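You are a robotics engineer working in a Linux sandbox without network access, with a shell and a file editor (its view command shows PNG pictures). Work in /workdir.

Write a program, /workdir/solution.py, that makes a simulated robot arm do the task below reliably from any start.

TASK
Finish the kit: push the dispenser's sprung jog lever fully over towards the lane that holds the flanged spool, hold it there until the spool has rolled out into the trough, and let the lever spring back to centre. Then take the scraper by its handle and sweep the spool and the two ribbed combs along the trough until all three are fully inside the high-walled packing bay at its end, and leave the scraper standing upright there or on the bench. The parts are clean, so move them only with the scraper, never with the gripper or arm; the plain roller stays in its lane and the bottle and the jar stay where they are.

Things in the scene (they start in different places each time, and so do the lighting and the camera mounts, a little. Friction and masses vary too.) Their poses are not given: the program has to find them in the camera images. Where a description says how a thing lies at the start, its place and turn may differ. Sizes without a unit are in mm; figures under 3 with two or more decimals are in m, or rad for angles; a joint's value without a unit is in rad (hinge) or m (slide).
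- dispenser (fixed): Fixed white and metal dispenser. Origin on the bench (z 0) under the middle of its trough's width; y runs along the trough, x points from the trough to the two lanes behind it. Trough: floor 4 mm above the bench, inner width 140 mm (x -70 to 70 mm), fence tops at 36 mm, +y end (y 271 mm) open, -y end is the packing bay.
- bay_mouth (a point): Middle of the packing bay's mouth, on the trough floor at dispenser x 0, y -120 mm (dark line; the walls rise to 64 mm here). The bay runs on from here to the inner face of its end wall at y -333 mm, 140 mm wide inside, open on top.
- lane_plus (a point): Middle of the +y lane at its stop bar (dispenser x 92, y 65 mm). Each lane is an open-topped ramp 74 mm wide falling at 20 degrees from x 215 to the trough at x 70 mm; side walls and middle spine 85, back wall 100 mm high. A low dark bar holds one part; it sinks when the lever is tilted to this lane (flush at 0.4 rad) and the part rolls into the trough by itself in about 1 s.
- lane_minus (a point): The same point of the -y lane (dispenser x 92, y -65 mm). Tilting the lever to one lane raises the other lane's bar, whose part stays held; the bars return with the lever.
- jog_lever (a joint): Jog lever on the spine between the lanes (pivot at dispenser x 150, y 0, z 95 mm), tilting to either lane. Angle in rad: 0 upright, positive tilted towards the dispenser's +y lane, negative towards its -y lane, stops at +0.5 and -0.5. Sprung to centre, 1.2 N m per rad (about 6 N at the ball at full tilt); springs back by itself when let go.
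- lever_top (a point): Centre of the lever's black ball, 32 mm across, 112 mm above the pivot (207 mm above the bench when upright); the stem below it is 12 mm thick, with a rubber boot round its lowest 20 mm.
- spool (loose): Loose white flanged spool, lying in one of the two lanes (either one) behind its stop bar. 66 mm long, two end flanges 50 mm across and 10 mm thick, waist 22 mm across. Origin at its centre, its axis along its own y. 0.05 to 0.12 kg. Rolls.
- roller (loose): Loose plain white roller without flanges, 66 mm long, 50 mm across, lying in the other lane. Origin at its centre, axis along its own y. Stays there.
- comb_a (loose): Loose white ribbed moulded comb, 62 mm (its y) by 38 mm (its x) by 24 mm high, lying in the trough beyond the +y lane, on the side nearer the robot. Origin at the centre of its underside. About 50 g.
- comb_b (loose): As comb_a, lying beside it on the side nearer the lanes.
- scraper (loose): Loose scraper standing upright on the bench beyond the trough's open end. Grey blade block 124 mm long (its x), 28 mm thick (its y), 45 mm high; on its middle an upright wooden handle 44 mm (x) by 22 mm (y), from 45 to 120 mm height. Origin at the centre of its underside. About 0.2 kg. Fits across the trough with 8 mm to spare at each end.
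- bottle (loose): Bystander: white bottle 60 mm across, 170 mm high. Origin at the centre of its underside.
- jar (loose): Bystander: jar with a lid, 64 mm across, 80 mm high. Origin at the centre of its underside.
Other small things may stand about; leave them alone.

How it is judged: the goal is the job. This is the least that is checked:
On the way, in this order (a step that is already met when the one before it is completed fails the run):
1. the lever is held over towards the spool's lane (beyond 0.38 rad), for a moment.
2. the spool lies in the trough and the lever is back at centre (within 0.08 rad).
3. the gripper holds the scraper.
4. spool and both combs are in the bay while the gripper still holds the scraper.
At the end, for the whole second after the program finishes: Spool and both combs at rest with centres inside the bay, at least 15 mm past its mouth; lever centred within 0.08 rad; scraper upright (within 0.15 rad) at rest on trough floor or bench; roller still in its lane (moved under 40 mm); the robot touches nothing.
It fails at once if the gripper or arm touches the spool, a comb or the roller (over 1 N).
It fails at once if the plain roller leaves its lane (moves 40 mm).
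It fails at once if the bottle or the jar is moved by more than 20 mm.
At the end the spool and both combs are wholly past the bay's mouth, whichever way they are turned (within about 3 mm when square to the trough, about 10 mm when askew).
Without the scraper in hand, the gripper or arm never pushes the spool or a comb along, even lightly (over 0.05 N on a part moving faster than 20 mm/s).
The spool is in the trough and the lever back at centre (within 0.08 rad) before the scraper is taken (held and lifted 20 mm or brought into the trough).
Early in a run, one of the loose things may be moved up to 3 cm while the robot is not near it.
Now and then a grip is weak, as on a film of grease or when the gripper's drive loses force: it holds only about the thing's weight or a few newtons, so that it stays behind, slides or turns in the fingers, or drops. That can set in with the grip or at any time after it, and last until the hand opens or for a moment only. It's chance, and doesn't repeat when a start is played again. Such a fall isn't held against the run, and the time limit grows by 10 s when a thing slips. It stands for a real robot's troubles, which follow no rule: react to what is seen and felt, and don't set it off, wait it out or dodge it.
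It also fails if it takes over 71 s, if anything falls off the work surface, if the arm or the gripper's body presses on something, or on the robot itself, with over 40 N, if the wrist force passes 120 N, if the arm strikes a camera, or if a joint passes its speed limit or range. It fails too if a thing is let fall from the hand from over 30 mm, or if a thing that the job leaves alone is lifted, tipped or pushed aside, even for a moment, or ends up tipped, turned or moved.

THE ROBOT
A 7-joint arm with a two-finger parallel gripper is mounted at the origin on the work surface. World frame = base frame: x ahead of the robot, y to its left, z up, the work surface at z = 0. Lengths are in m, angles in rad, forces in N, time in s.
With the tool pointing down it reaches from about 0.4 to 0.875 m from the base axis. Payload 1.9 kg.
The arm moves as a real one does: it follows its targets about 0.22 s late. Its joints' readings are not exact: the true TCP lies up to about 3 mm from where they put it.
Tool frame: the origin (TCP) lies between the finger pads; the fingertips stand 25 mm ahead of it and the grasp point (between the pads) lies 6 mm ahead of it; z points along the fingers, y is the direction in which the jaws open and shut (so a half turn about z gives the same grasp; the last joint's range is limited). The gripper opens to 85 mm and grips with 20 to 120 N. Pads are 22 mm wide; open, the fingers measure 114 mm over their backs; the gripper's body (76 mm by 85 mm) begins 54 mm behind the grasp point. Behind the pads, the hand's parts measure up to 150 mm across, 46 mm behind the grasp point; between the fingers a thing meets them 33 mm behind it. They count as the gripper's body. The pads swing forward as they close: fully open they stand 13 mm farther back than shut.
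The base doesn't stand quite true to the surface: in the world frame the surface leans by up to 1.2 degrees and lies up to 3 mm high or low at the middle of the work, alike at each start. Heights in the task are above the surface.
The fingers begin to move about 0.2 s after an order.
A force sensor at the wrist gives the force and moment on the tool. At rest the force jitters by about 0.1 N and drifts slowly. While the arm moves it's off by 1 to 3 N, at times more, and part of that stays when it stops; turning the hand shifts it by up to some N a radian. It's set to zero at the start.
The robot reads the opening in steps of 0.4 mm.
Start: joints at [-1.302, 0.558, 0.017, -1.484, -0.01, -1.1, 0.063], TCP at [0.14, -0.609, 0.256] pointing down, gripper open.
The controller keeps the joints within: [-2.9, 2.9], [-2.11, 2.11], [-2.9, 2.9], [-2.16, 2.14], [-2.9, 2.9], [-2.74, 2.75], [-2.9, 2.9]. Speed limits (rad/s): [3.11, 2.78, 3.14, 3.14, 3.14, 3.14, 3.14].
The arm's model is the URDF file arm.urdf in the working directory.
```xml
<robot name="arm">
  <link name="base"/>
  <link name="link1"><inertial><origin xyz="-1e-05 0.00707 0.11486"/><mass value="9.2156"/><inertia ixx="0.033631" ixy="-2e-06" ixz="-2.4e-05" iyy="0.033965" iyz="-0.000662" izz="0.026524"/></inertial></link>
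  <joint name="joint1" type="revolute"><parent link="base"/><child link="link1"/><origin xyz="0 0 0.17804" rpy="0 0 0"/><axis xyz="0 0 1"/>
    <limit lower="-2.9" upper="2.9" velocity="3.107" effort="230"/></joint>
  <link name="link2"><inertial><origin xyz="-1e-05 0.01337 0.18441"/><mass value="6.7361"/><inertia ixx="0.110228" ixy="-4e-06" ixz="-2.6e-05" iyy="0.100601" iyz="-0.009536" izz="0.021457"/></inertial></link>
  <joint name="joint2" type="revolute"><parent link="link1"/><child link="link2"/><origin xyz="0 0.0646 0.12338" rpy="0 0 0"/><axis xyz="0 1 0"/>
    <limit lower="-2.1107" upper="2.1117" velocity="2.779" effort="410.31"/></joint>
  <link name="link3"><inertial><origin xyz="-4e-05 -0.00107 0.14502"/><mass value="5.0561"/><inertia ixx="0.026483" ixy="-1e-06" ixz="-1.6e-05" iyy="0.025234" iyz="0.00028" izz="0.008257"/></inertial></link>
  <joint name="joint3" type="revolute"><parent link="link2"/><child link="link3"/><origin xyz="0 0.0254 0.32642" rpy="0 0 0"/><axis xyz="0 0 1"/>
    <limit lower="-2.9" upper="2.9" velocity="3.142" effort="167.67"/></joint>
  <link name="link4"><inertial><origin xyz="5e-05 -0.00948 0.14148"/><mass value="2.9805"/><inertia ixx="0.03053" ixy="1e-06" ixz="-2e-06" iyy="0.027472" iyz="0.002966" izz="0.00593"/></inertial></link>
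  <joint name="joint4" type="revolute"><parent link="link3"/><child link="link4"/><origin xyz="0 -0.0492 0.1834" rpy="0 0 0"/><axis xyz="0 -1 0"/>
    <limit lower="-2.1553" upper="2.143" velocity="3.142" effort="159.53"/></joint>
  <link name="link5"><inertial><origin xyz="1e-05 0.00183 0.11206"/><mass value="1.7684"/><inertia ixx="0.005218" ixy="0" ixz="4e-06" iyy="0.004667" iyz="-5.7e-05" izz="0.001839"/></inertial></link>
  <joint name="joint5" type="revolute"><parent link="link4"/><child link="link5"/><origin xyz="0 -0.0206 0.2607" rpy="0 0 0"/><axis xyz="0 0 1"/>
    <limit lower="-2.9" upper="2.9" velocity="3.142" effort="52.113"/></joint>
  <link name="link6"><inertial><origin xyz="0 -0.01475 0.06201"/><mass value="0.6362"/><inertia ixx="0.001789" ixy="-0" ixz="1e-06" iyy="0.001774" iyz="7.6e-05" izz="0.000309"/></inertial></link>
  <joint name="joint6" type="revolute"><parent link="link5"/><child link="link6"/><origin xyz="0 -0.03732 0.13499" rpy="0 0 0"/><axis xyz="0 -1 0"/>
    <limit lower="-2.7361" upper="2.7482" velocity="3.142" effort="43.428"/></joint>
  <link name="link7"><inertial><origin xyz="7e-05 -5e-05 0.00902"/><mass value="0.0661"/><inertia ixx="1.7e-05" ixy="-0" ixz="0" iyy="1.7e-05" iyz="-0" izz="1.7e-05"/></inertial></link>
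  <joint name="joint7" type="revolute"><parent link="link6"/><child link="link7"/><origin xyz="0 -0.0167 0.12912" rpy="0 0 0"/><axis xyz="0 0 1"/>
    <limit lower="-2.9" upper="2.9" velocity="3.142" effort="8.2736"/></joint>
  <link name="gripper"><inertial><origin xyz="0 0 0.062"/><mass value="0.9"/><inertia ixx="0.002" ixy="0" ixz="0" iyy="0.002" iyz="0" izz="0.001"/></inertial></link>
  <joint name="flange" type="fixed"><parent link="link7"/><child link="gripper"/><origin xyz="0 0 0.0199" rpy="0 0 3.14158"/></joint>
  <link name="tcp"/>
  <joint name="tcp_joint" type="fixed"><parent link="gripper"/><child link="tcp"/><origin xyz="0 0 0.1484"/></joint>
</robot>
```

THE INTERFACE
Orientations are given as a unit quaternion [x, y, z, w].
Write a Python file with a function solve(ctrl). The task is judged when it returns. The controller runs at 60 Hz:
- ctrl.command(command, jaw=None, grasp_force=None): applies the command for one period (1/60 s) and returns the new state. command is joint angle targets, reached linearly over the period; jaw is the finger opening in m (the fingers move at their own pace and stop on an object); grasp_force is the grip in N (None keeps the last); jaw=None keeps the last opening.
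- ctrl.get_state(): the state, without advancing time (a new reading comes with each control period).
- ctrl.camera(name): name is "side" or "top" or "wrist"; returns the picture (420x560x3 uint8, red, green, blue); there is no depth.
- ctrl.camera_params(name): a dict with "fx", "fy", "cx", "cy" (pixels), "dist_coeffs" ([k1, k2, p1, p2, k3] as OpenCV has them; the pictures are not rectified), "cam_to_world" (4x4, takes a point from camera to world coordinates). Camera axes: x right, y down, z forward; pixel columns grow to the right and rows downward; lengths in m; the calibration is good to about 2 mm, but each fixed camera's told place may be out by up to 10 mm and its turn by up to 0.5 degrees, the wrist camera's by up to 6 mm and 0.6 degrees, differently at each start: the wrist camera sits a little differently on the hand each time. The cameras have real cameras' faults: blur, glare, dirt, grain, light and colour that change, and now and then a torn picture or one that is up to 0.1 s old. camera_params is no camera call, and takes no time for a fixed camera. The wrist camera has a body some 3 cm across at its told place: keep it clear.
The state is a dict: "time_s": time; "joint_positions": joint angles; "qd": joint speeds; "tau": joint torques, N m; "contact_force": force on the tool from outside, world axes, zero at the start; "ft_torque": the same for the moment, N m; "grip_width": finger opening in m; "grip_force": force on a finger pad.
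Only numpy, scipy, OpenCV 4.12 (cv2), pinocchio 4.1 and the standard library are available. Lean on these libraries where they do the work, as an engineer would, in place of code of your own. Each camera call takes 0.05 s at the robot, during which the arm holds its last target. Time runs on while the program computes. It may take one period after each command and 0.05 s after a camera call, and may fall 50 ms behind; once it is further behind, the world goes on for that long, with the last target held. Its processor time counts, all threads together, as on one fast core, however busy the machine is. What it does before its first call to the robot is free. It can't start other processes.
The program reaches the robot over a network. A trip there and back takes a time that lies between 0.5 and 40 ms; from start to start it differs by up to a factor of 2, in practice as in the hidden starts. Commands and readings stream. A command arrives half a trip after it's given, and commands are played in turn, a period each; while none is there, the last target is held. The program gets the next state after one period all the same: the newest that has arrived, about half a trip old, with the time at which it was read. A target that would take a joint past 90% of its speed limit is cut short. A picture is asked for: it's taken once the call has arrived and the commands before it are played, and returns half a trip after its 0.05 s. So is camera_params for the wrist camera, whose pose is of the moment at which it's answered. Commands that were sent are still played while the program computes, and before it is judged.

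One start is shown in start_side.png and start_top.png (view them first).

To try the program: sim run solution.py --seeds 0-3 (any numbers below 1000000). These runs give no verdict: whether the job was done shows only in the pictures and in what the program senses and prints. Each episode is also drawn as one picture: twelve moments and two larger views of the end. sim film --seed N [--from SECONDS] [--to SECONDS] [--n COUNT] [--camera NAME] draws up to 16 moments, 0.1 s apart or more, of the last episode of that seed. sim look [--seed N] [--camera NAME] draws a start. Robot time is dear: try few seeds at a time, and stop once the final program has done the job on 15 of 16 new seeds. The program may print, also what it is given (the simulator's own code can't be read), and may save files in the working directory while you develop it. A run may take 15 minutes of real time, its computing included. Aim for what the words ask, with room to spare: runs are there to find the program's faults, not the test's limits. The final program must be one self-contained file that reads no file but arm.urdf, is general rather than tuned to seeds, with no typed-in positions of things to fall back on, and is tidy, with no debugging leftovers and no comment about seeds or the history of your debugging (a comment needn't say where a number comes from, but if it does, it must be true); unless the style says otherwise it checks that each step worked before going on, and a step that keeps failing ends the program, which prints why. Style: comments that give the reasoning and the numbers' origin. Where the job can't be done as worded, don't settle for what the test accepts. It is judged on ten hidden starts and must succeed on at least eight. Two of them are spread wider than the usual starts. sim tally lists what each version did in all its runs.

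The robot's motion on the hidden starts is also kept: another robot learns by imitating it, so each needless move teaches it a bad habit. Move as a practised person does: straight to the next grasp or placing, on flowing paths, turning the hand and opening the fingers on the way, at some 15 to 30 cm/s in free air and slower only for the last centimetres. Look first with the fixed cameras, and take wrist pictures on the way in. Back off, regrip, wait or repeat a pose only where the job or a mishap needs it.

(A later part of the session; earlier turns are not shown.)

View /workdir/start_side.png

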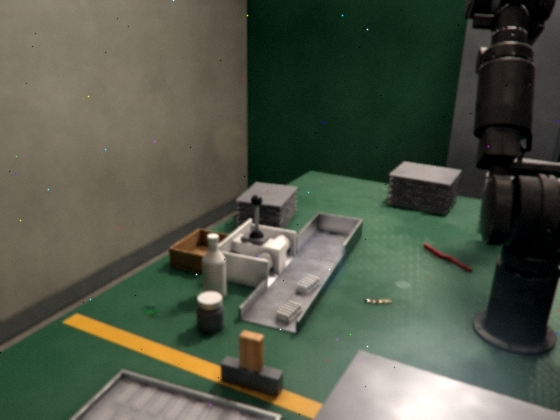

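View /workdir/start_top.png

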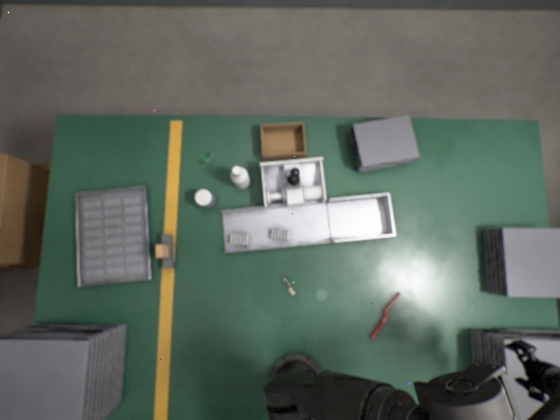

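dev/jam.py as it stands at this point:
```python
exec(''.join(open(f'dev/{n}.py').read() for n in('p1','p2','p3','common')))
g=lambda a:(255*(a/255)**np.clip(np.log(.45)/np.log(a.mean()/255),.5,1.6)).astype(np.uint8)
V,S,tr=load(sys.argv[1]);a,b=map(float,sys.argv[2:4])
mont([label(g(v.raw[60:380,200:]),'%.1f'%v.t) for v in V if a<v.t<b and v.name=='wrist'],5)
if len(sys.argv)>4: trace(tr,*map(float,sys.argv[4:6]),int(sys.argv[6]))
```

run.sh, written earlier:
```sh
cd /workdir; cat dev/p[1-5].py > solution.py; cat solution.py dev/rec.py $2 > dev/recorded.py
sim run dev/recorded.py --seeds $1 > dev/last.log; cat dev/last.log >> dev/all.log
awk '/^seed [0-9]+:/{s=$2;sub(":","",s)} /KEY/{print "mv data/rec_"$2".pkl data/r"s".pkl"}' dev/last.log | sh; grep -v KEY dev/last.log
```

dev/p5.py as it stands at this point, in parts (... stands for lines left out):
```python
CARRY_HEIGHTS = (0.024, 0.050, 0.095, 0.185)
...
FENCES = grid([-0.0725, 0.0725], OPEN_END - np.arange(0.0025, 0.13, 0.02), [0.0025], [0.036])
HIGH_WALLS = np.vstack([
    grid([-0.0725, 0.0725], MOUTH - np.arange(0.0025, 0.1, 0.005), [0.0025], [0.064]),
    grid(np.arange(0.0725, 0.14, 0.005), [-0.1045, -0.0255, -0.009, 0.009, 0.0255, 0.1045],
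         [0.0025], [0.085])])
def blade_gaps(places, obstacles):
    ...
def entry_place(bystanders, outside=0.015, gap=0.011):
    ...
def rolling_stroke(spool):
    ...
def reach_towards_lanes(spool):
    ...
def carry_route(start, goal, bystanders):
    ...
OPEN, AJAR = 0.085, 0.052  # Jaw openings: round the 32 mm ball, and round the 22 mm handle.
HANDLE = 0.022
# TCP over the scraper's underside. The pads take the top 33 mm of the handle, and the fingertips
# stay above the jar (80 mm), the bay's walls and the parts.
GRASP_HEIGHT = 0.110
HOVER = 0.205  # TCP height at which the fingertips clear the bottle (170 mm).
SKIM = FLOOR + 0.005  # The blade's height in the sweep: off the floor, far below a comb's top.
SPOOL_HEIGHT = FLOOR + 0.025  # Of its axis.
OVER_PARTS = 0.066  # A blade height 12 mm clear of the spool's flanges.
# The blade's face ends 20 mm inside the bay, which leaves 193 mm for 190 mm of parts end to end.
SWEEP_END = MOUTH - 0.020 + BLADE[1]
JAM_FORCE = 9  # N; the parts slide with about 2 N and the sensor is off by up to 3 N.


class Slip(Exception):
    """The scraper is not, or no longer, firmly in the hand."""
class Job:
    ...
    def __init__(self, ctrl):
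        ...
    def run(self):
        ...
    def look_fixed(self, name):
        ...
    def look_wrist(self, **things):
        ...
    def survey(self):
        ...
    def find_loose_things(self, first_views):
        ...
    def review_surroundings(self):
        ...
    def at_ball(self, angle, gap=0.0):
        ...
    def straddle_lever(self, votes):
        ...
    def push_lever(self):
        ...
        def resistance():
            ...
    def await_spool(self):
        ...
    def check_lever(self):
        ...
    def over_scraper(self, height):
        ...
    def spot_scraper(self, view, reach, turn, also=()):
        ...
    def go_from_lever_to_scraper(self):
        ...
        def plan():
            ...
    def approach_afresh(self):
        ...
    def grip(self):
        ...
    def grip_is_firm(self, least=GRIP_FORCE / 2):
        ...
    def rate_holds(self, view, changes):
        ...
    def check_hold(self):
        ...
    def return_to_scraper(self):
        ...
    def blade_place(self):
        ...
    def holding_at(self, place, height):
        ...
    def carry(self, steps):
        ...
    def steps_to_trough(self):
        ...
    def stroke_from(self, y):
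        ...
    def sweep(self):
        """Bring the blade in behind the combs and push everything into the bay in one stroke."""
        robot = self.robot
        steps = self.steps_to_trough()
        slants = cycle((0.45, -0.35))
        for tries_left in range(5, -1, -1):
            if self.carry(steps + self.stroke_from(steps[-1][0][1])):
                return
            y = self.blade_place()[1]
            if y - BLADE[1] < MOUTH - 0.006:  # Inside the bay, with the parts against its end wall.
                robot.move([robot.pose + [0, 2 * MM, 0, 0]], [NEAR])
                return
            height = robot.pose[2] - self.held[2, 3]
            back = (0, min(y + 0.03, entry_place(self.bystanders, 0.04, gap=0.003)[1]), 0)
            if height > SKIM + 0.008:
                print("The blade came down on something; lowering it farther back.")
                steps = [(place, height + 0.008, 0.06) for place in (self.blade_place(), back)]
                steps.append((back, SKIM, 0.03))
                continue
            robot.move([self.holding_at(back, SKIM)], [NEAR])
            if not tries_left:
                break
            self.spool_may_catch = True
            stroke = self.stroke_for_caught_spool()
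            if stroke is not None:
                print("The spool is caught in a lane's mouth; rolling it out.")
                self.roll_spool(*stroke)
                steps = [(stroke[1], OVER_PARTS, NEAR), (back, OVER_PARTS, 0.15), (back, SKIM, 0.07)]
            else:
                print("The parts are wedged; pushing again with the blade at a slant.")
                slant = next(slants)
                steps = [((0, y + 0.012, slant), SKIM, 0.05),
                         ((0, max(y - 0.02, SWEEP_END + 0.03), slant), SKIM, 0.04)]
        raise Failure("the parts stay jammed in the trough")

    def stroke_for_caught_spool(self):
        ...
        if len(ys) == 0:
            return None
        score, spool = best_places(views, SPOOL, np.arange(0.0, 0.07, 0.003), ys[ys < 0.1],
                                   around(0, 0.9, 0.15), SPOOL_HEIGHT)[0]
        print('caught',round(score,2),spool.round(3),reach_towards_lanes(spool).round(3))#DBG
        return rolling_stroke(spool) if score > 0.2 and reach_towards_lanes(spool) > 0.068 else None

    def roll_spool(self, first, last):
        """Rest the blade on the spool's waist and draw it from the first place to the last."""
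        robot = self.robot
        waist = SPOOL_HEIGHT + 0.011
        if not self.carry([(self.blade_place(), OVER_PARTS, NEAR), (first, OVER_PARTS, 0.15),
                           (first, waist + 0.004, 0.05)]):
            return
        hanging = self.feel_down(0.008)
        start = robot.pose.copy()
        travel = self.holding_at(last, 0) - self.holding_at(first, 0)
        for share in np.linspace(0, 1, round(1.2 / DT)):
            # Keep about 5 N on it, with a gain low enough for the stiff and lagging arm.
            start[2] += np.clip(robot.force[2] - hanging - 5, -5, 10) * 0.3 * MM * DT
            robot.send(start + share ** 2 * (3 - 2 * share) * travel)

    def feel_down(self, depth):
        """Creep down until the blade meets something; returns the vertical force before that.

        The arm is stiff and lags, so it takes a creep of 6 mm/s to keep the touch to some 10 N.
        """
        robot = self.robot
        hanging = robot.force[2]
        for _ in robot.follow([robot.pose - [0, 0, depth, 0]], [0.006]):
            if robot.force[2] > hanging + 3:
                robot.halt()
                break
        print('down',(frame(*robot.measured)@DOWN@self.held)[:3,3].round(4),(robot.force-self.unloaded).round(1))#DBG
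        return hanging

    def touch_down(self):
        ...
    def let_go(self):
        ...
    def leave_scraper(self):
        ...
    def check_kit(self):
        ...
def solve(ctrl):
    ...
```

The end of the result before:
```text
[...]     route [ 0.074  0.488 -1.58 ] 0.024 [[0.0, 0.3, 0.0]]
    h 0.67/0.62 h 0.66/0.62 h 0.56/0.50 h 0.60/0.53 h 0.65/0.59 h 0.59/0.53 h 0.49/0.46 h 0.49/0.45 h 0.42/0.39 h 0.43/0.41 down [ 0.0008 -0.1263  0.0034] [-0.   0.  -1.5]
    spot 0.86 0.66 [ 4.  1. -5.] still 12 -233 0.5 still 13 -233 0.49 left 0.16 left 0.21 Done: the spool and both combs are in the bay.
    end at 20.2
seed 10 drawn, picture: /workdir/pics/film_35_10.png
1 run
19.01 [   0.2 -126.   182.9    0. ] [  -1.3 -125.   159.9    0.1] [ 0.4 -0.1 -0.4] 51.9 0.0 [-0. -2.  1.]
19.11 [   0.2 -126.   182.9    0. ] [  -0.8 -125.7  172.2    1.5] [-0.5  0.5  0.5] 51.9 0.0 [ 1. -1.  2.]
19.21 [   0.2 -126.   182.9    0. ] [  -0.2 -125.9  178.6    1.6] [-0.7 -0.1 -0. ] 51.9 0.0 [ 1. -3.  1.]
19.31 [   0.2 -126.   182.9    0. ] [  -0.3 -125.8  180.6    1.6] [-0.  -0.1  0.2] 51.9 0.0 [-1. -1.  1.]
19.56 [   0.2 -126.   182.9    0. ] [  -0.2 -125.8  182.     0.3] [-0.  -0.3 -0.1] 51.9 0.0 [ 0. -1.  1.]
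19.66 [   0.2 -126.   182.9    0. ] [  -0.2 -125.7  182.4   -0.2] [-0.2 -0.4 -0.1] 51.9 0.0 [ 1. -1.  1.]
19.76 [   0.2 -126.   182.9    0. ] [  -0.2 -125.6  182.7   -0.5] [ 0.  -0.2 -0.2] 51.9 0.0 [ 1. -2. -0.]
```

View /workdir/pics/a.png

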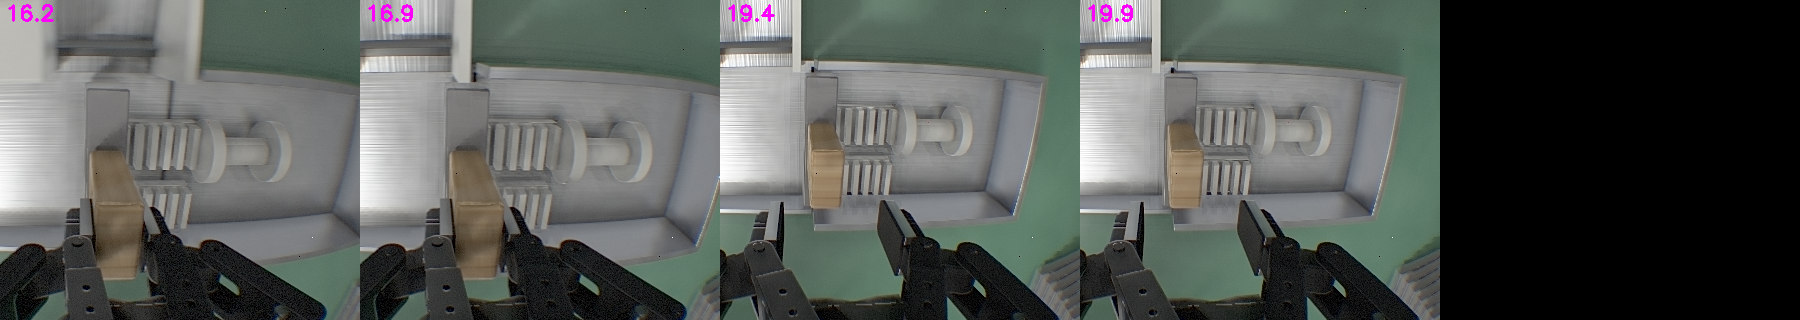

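```bash
cd /workdir; cat > dev/hook_jam.py <<'E'

_sweep=Job.sweep; _done=[]
def _sw(s):
    if not _done:
        _done.append(1); p=s.blade_place(); y=lane_pose(s.side)[1,3]
        s.carry([(p,.1,.1),((0,y+.03,0),.1,.25)]); s.robot.wait(.4)
        sp=best_places([s.look_wrist(held=s.held)],SPOOL,np.arange(-.045,.06,.003),around(y,.02,.003),around(0,.3,.15),SPOOL_HEIGHT)[0][1]; print('HOOK',sp)
        f=np.array([np.cos(sp[2]),np.sin(sp[2]),0]); a,b=sp-.005*f,sp+((.054-sp[0])*1.44-.005)*f
        s.roll_spool(a,b); print('HOOK rolled',s.robot.time)
        s.carry([(b,OVER_PARTS,.1),((0,.3,0),OVER_PARTS,.25),((0,.3,0),SKIM,.1)]); s.robot.wait(.3); s.spool_may_catch=True
    _sweep(s)
Job.sweep=_sw
E
sh dev/run.sh 10 dev/hook_jam.py; python dev/jam.py 10 13.5 40 15 18.5 6
```

View /workdir/pics/a.png

```text
seed 10: ran (30.53 s, 1.12 s of it while the program computed)
  peaks (forces smoothed over 0.04 s; joint_speed as a share of its limit): {'wrist_N': 79.4, 'joint_speed': 0.43}
  printed:
    votes [-0.64 -0.58 -0.3  -0.61 -0.96]
    lever 0.0 12.3 5.425
    loose [(0.76, [74.0, 478.0, -1571.0]), (0.64, [190.0, 352.0, 0.0]), (0.63, [144.0, 486.0, 0.0])]
    spool 0.02 0.76 [ 0.009 -0.074  0.   ]
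    centre 0.0 0.34
    spot 0.98 0.49 [ 4.  4. 16.] spot 1.05 0.56 [ -1.   7. -31.] by [ -3. -10.] by [3. 0.] rest [ 0.019 -0.077  0.   ]
    held -0.1 [  -1.1    0.  -111.1] 0.64 10.3
    h 0.67/0.64 h 0.68/0.66 h 0.65/0.68 h 0.60/0.61 h 0.58/0.57 HOOK [ 0.03975 -0.07025  0.05   ]
    h 0.63/0.63 h 0.56/0.58 down [ 0.0348 -0.0719  0.0406] [0.6 1.  8. ]
    HOOK rolled 17.775
    h 0.51/0.53 JAM 18.4833 [ -0.4 -12.9  -1.8] [ 0.054 -0.039  0.04 ]
    route [ 0.05  -0.033  0.044] 0.05 [[0.0, 0.3, 0.0]]
    JAM 18.85 [ -2.8 -13.   -1.3] [ 0.05  -0.034  0.045]
    The blade came down on something; lowering it farther back.
    h 0.19/0.24 h 0.19/0.21 slid [-0.001  0.    -0.119  0.     0.     0.   ] 19.5667
    Taking the scraper again: it has moved in the fingers.
    down [ 0.0514 -0.0391  0.0068] [ -1.2 -30.4  23.7]
    spot 0.73 0.36 [-22. -12. -40.] held -0.4 [  -6.4   -1.  -110.7] 0.3 23.9417
    h 0.31/0.34 h 0.31/0.32 h 0.27/0.27 down [ 0.0006 -0.1266  0.0035] [-0.5 -0.1 -1.3]
    spot 0.66 0.49 [ 7.  1. -8.] still 43 -182 0.18 still 43 -182 0.18 left 0.26 left 0.48 Stopped: a part seems to be left in the trough.
    end at 29.2
seed 10 drawn, picture: /workdir/pics/film_36_10.png
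1 run
15.02 [ 30.4 -64.6 176.8  42.4] [  5.8 -39.5 177.   17.5] [-1.3  0.6 -3. ] 21.4 43.9 [ 9. 23.  1.]
15.12 [ 35.4 -69.9 174.3  49.3] [ 15.5 -48.4 175.7  27.2] [-2.9  0.4 -1.8] 21.4 44.2 [ 6. 17.  1.]
15.22 [ 35.9 -70.4 169.5  50. ] [ 26.5 -58.3 175.4  35.6] [ 0.4 -0.1 -1.3] 21.4 44.2 [-5. -5. -2.]
15.32 [ 35.9 -70.4 163.7  50. ] [ 32.  -64.7 173.   40.8] [-0.2 -0.4 -2.5] 21.4 44.1 [-4. -4.  0.]
15.49 [ 35.9 -70.4 156.5  50. ] [ 33.5 -67.8 166.4  45.6] [-0.7  0.2 -1.6] 21.4 44.1 [-1.  2.  1.]
15.59 [ 35.9 -70.4 155.1  50. ] [ 35.2 -69.5 163.   48. ] [ 0.4 -0.2 -2. ] 21.4 44.1 [-1. -1.  0.]
15.69 [ 35.9 -70.4 154.9  50. ] [ 36.4 -70.9 159.7  48.2] [-0.5 -0.6 -1.5] 21.4 44.1 [-1. -0. -1.]
15.79 [ 35.9 -70.4 154.4  50. ] [ 37.  -71.4 157.5  48.9] [ 0.1 -0.5 -1.9] 21.4 44.1 [-0. -0.  2.]
15.89 [ 35.9 -70.4 153.8  50. ] [ 37.4 -71.8 156.6  49.6] [ 0.3 -0.4 -2.2] 21.4 44.1 [-1. -1.  1.]
15.99 [ 35.9 -70.4 153.2  50. ] [ 37.7 -72.1 156.1  49.9] [-0.1 -0.4 -1.7] 21.4 44.1 [ 5. -0.  0.]
16.09 [ 35.9 -70.4 152.6  50. ] [ 37.9 -72.2 155.6  49.2] [ 0.  -0.3 -1.7] 21.4 44.1 [ 4.  1. -1.]
16.19 [ 35.9 -70.4 152.   50. ] [ 37.8 -72.3 154.8  48.7] [ 0.3 -0.4 -1.7] 21.4 44.2 [ 0. -2. -0.]
16.29 [ 35.9 -70.4 151.4  50. ] [ 36.4 -71.9 153.4  48.3] [ 0.2 -0.2 -1.8] 21.4 44.1 [-1.  1.  0.]
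16.39 [ 35.9 -70.4 150.8  50. ] [ 36.  -71.8 152.6  48.1] [ 0.1 -0.2 -2. ] 21.4 44.1 [1. 1. 2.]
16.49 [ 35.9 -70.4 150.2  50. ] [ 35.8 -71.8 151.9  47.9] [ 0.2  0.  -0.8] 21.4 44.5 [ 6.  8. -1.]
16.59 [ 35.8 -71.8 151.8  47.9] [ 36.  -71.9 151.7  47.9] [0.3 1.1 9. ] 21.4 45.9 [39. 22. -3.]
16.69 [ 36.2 -71.8 152.   47.9] [ 36.  -71.9 151.7  47.9] [ 0.3  1.6 12.1] 21.4 46.1 [50. 23. -2.]
16.79 [ 37.4 -71.7 152.3  47.9] [ 36.  -71.9 151.7  47.9] [ 0.4  1.6 12. ] 21.4 46.1 [48. 24. -3.]
16.89 [ 39.1 -71.7 152.6  47.9] [ 36.  -71.9 151.7  47.9] [ 0.3  1.5 12. ] 21.4 46.1 [48. 25. -2.]
16.99 [ 41.3 -71.5 152.9  47.9] [ 36.  -71.9 151.7  47.1] [ 0.4  1.3 12. ] 21.4 46.1 [44. 23. -1.]
17.09 [ 43.7 -71.4 153.1  47.9] [ 35.7 -71.9 151.4  46.2] [ 0.6  1.1 23.4] 21.4 48.1 [13. 52.  3.]
17.19 [ 46.3 -71.3 153.4  47.9] [ 36.7 -72.1 151.5  44.9] [-0.1  1.5 18.6] 21.4 46.9 [67. 34. -2.]
17.29 [ 48.8 -71.2 153.7  47.9] [ 38.7 -72.1 151.5  44.5] [-0.3  1.6 16.7] 21.4 46.6 [39. 33.  1.]
17.39 [ 51.2 -71.  154.   47.9] [ 41.  -72.  151.5  44.5] [-0.1  0.2 13.3] 21.4 46.1 [ 8. 28.  3.]
17.49 [ 53.3 -70.9 154.3  47.9] [ 43.4 -71.9 151.5  44.4] [ 0.5 -0.7  9.7] 21.4 45.7 [-15.  19.   4.]
17.59 [ 55.  -70.9 154.5  47.9] [ 45.6 -71.8 151.5  44.3] [ 0.2 -1.2  6.5] 21.4 45.3 [-38.  15.   5.]
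17.69 [ 56.  -70.8 154.5  47.9] [ 47.6 -71.7 151.5  44.2] [-0.5 -1.8  4. ] 21.4 45.0 [-39.   9.   4.]
17.79 [ 56.3 -70.8 154.5  47.9] [ 49.8 -71.3 151.9  44.6] [-0.3 -0.4 -1.9] 21.4 44.2 [-0.  1.  0.]
17.89 [ 56.3 -70.6 158.1  48.3] [ 52.6 -71.2 152.8  45.6] [ 0.4 -0.2 -2.2] 21.4 44.2 [-1. -3.  1.]
17.99 [ 56.3 -69.6 166.3  49. ] [ 54.2 -70.9 153.7  46.4] [ 0.4 -0.6 -1.7] 21.4 44.2 [ 0. -4.  1.]
18.09 [ 55.5 -63.7 172.8  48.8] [ 54.3 -70.4 155.1  46.9] [ 0.1 -0.3 -2.2] 21.4 44.2 [ 1. -2. -0.]
18.19 [ 52.8 -45.7 176.6  46.7] [ 54.4 -69.3 160.1  47.7] [-0.  -1.1 -2.5] 21.4 44.1 [-5. -0.  1.]
18.37 [ 47.5 -10.2 177.1  42. ] [ 59.  -56.2 175.2  46. ] [ 0.1 -0.7 -1.4] 21.4 44.2 [ -2. -10.   2.]
18.47 [ 43.8  14.5 177.1  38.6] [ 55.6 -41.1 178.6  40.4] [ 0.1 -7.2 -1.7] 21.4 54.1 [-436.  -53.  -94.]
```

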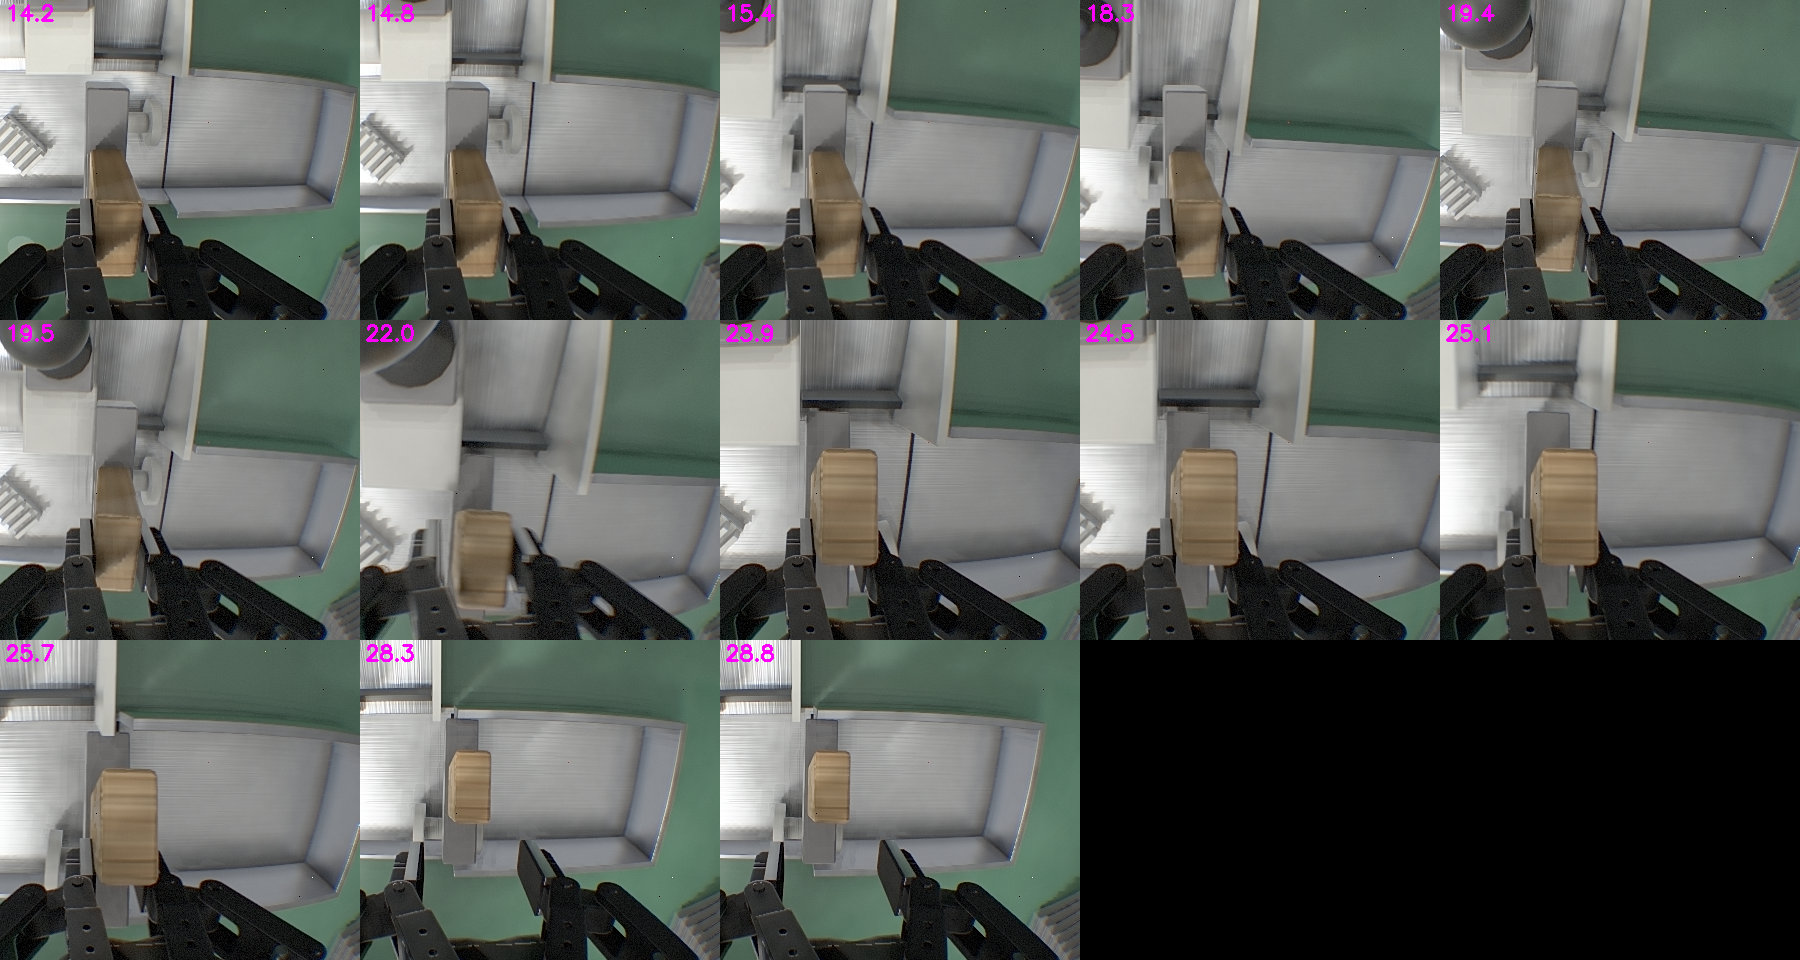

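```bash
cd /workdir; python - <<'E'
exec(open('dev/ed.py').read())
s=open('dev/p5.py').read()
i=s.index('    def roll_spool');j=s.index('    def feel_down')
s=s[:i]+'''    def roll_spool(self, first, last):
        """Rest the blade on the spool's waist and draw it from the first place to the last."""
        robot = self.robot
        # The lanes' walls are too high to pass over, so the blade goes in and out lengthwise.
        outside = (0, first[1] - first[0] * np.tan(first[2]), first[2])
        if self.carry([(self.blade_place(), OVER_PARTS, NEAR), (outside, OVER_PARTS, 0.12),
                       (first, OVER_PARTS, 0.07), (first, WAIST_TOP + 0.003, 0.05)]):
            hanging = self.feel_down(0.009)
            start, lift = robot.pose, 0.0
            travel = self.holding_at(last, 0) - self.holding_at(first, 0)
            for share in np.minimum(np.arange(0, 1.3, DT), 1):
                # Aim at 8 N, through a filter slow enough for the stiff and lagging arm.
                lift += ((robot.force[2] - hanging - 8) * 0.1 * MM - lift) * DT / 0.8
                robot.send(start + share ** 2 * (3 - 2 * share) * travel + [0, 0, lift, 0])
        robot.move([self.holding_at(place, OVER_PARTS) for place in (self.blade_place(), outside)],
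                   [0.08, NEAR])

'''+s[j:]
s=s.replace("[(stroke[1], OVER_PARTS, NEAR), (back, OVER_PARTS, 0.15)","[(back, OVER_PARTS, 0.15)").replace("# Of its axis.\n","# Of its axis.\nWAIST_TOP = SPOOL_HEIGHT + 0.011\n")
open('dev/p5.py','w').write(s)
sub('hook_jam','y+.03,0','y+.1,0','(b,OVER_PARTS,.1),','','s.robot.wait(.4)','s.robot.wait(1)')
E
sh dev/run.sh 10 dev/hook_jam.py; python dev/jam.py 10 13.5 45 16.5 19.5 6
```

View /workdir/pics/a.png

```text
seed 10: ran (68.31 s, 1.7 s of it while the program computed)
  peaks (forces smoothed over 0.04 s; joint_speed as a share of its limit): {'wrist_N': 102.17, 'joint_speed': 0.44}
  printed:
    votes [-0.64 -0.57 -0.25 -0.83 -0.91]
    lever -1.4 11.3 5.7667
    loose [(0.76, [74.0, 478.0, -1571.0]), (0.64, [190.0, 352.0, 0.0]), (0.63, [144.0, 486.0, 0.0])]
    spool 0.03 0.78 [ 0.03  -0.074  0.   ]
    centre -0.02 0.32
    spot 1.0 0.53 [ 1.  2. 20.] spot 1.0 0.53 [  1.   9. -17.] by [-4. -9.] by [ 4. -1.] rest [ 0.023 -0.071  0.   ]
    held -0.3 [   0.7    0.  -111. ] 0.63 10.775
    h 0.65/0.61 h 0.67/0.63 h 0.68/0.66 h 0.59/0.56 h 0.54/0.55 HOOK [ 0.024   -0.06425  0.     ]
    h 0.59/0.54 h 0.53/0.51 h 0.52/0.52 down [ 0.0194 -0.0645  0.0379] [-0.2  0.4  8.3]
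    HOOK rolled 20.8167
    h 0.46/0.47 h 0.49/0.49 h 0.63/0.60 h 0.55/0.52 h 0.55/0.49 h 0.60/0.55 h 0.53/0.51 h 0.48/0.44 h 0.50/0.47 h 0.47/0.43 h 0.45/0.44 JAM 28.3333 [-0.3  9.8  0.1] [-0.    -0.034 -0.001]
    caught 0.17 [ 0.039 -0.06  -0.05 ] 0.066
    The parts are wedged; pushing again with the blade at a slant.
    h 0.52/0.54 JAM 30.0333 [ 0.2 11.3  2.2] [-0.004 -0.019  0.372]
    caught 0.19 [ 0.005 -0.031 -0.3  ] 0.039
    The parts are wedged; pushing again with the blade at a slant.
    h 0.55/0.57 h 0.43/0.45 JAM 32.6333 [ 0.9 10.5 -1.3] [-0.    -0.035 -0.339]
    caught 0.17 [ 0.038 -0.061  0.   ] 0.063
    The parts are wedged; pushing again with the blade at a slant.
    h 0.53/0.57 JAM 34.5583 [ 0.5 12.9  1. ] [-0.004 -0.02   0.392]
    caught 0.26 [ 0.034 -0.088  0.95 ] 0.075
    The spool is caught in a lane's mouth; rolling it out.
    h 0.50/0.54 h 0.56/0.58 h 0.55/0.63 h 0.49/0.56 slid [ 0.001  0.    -0.119  0.     0.     0.   ] 37.6083
    Taking the scraper again: it has moved in the fingers.
    down [ 0.0007 -0.1129  0.0179] [ -8.2 -11.2  91. ]
    spot 0.75 0.59 [14. 14. -4.] held 0.4 [   3.9    0.  -110.5] 0.2 40.075
    route [ 0.016 -0.098  0.807] 0.05 [[0.0, 0.3, 0.0]]
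    h 0.25/0.25 h 0.29/0.34 h 0.30/0.40 h 0.33/0.40 slid [-0.003  0.    -0.108  0.     0.06   0.   ] 42.0167
    Taking the scraper again: it has moved in the fingers.
    down [0.0081 0.121  0.0068] [ 0.1  0.  -1.4]
    spot 0.79 0.45 [-24. -19.  79.] held -0.3 [   5.7    1.  -110.6] 0.3 46.125
    h 0.32/0.51 h 0.30/0.48 slid [ 0.029  0.001 -0.117  0.    -0.21  -0.   ] 46.8083
    Taking the scraper again: it has moved in the fingers.
    down [ 0.0098  0.1079 -0.0024] [ 0.1  1.1 10.6]
    spot 1.0 0.76 [ -7.  -3. -15.] held 1.1 [   3.1    1.  -108.2] 0.52 48.4
    h 0.52/0.48 h 0.57/0.52 h 0.57/0.50 h 0.53/0.49 h 0.43/0.48 JAM 51.45 [-1. 10.  1.] [-0.    -0.041  0.001]
    caught 0.18 [ 0.007 -0.055 -0.9  ] 0.048
    The parts are wedged; pushing again with the blade at a slant.
    h 0.45/0.56 h 0.42/0.56 slid [-0.003  0.001 -0.112  0.     0.06   0.   ] 53.0583
    Taking the scraper again: it has moved in the fingers.
    down [-0.0096 -0.0255  0.0051] [ 2.1  9.4 -0. ]
    spot 0.83 0.7 [ 3.  0. 25.] held -0.7 [  -1.2    0.  -110.4] 0.51 54.6167
    h 0.51/0.47 JAM 55.4833 [ 1.6  9.5 -0.9] [-0.007 -0.039  0.058]
    caught 0.16 [-0.001 -0.07  -0.3  ] 0.033
    The parts are wedged; pushing again with the blade at a slant.
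    h 0.54/0.53 JAM 57.225 [0.6 9.6 0.3] [-0.005 -0.024  0.376]
    caught 0.19 [ 0.034 -0.068 -0.15 ] 0.064
    The parts are wedged; pushing again with the blade at a slant.
    h 0.54/0.53 h 0.42/0.42 JAM 59.8083 [ 1.6 10.3 -0.9] [ 0.    -0.039 -0.344]
    caught 0.21 [ 0.003 -0.098  0.15 ] 0.033
    The parts are wedged; pushing again with the blade at a slant.
    h 0.57/0.56 JAM 61.7583 [ 0.2 10.6  0.7] [-0.004 -0.025  0.401]
    caught 0.21 [ 0.004 -0.102  0.2  ] 0.035
    The parts are wedged; pushing again with the blade at a slant.
    h 0.53/0.52 h 0.43/0.43 JAM 64.4083 [ 0.4 10.2 -0.2] [-0.    -0.043 -0.328]
    caught 0.16 [ 0.019 -0.065  0.3  ] 0.052
    The parts are wedged; pushing again with the blade at a slant.
    h 0.55/0.54 JAM 66.2417 [ 0.6 12.6  1.4] [-0.004 -0.027  0.388]
    Stopped: the parts stay jammed in the trough.
    end at 66.9
seed 10 drawn, picture: /workdir/pics/film_37_10.png
1 run
16.51 [  8.  -64.2 177.    0. ] [ -0.4 -50.2 176.6  -2.2] [ 0.  -0.2 -1.7] 21.4 46.0 [-4.  1. -0.]
16.61 [ 14.9 -64.2 176.9   0. ] [  1.9 -58.4 176.8  -3.1] [-0.2 -0.3 -1.5] 21.4 46.0 [-6.  3.  1.]
16.71 [ 18.2 -64.2 174.3   0. ] [  6.7 -62.2 176.9  -2.4] [-0.5 -0.3 -1.1] 21.4 46.0 [-3.  1.  0.]
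16.88 [ 18.3 -64.2 166.    0. ] [ 15.  -64.3 174.8  -0.7] [ 0.3 -0.  -1.4] 21.4 46.0 [-2. -5. -1.]
16.98 [ 18.3 -64.2 161.    0. ] [ 15.3 -64.3 171.6  -0.5] [ 0.  -0.5 -2.1] 21.4 46.0 [3. 8. 3.]
17.08 [ 18.3 -64.2 156.1   0. ] [ 17.5 -65.  168.1  -0.5] [-0.2  0.5 -2. ] 21.4 46.0 [ 2. -2. -0.]
17.18 [ 18.3 -64.2 154.   -0. ] [ 20.  -65.8 164.4  -0.4] [-0.6 -0.2 -1.2] 21.4 46.0 [ 2. -0. -2.]
17.28 [ 18.3 -64.2 153.9  -0. ] [ 22.  -66.4 160.7  -0.5] [-0.3  0.  -1.6] 21.4 46.1 [-0. -5.  0.]
17.38 [ 18.3 -64.2 153.3  -0. ] [ 20.9 -66.1 157.3  -0.5] [-0.1 -0.3 -1.6] 21.4 46.1 [1. 0. 0.]
17.48 [ 18.3 -64.2 152.7  -0. ] [ 19.5 -65.7 155.4  -0.5] [ 0.4 -0.3 -2. ] 21.4 46.0 [ 2. -1.  1.]
17.58 [ 18.3 -64.2 152.1  -0. ] [ 19.  -65.5 154.5  -1.1] [ 0.1 -0.1 -2.2] 21.4 46.0 [-0. -1.  1.]
17.68 [ 18.3 -64.2 151.5  -0. ] [ 18.6 -65.4 153.6  -1.1] [-0.3 -0.4 -2.1] 21.4 46.0 [-0. -1.  1.]
17.78 [ 18.3 -64.2 150.9  -0. ] [ 18.5 -64.9 152.8  -0.3] [-0.  -0.4 -1.9] 21.4 46.0 [ 2. -2.  1.]
17.88 [ 18.3 -64.2 150.3  -0. ] [ 18.5 -64.5 152.    0.5] [ 0.1 -0.1 -2.1] 21.4 46.0 [-0. -0.  1.]
17.98 [ 18.3 -64.2 149.7  -0. ] [ 18.4 -64.4 151.3   0.7] [ 0.2 -0.6 -1.8] 21.4 46.0 [-0.  0.  2.]
18.08 [ 18.3 -64.2 149.1  -0. ] [ 18.4 -64.3 150.6   0.8] [ 0.  -0.3 -1.9] 21.4 46.0 [ 0. -1.  0.]
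18.18 [ 18.3 -64.2 148.5  -0. ] [ 18.3 -64.3 150.    0.8] [-0.1 -0.4 -2. ] 21.4 46.0 [-1. -1.  0.]
18.28 [ 18.3 -64.2 147.9  -0. ] [ 18.3 -64.3 149.4   0.7] [ 0.  -0.4 -1.9] 21.4 46.0 [ 0. -0.  1.]
18.38 [ 18.3 -64.2 147.3  -0. ] [ 18.5 -64.4 149.    0.7] [-0.1 -0.   3.5] 21.4 47.0 [14. -4.  1.]
18.48 [ 18.6 -64.4 149.    0.7] [ 18.8 -64.5 148.9   0.8] [-0.2  0.7 11. ] 21.4 47.6 [41. -9.  0.]
18.58 [ 20.6 -64.4 149.1   0.7] [ 18.8 -64.5 148.9   0.8] [-0.   1.  12.3] 21.4 47.6 [42. -9.  1.]
18.68 [ 24.4 -64.4 149.1   0.7] [ 18.8 -64.5 148.9   0.7] [ 0.   1.  12.3] 21.4 47.6 [43. -9.  1.]
18.78 [ 29.7 -64.4 149.2   0.7] [ 19.  -64.3 148.6   0.4] [-0.3 -0.3 24.2] 21.4 50.3 [-24. -17.   1.]
18.88 [ 35.8 -64.4 149.4   0.7] [ 21.5 -64.2 148.7   0.3] [-0.3 -1.3 26.6] 21.4 49.4 [-43.  -6.   0.]
18.98 [ 42.2 -64.4 149.6   0.7] [ 25.7 -64.1 148.7   0.2] [-0.6 -2.3 26.2] 21.4 49.6 [-41.   2.  -1.]
19.08 [ 48.5 -64.4 149.8   0.7] [ 31.2 -64.1 148.7   0.2] [-0.5 -1.4 25.4] 21.4 49.4 [-41.   7.   0.]
19.18 [ 54.1 -64.4 149.9   0.7] [ 37.1 -64.1 148.6   0.2] [-1.1 -1.8 23.6] 21.4 49.1 [-45.  10.   1.]
19.28 [ 58.5 -64.4 150.    0.7] [ 43.  -64.1 148.6   0.3] [-0.  -2.2 23.3] 21.4 49.0 [-47.  14.   2.]
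19.38 [ 61.1 -64.4 150.    0.7] [ 48.6 -64.1 148.6   0.3] [-0.2 -2.1 22.1] 21.4 48.9 [-45.  15.   3.]
19.48 [ 61.7 -64.4 150.1   0.7] [ 53.1 -64.  148.6   0.4] [ 0.2 -2.3 22.9] 21.4 48.8 [-48.  14.   2.]
```

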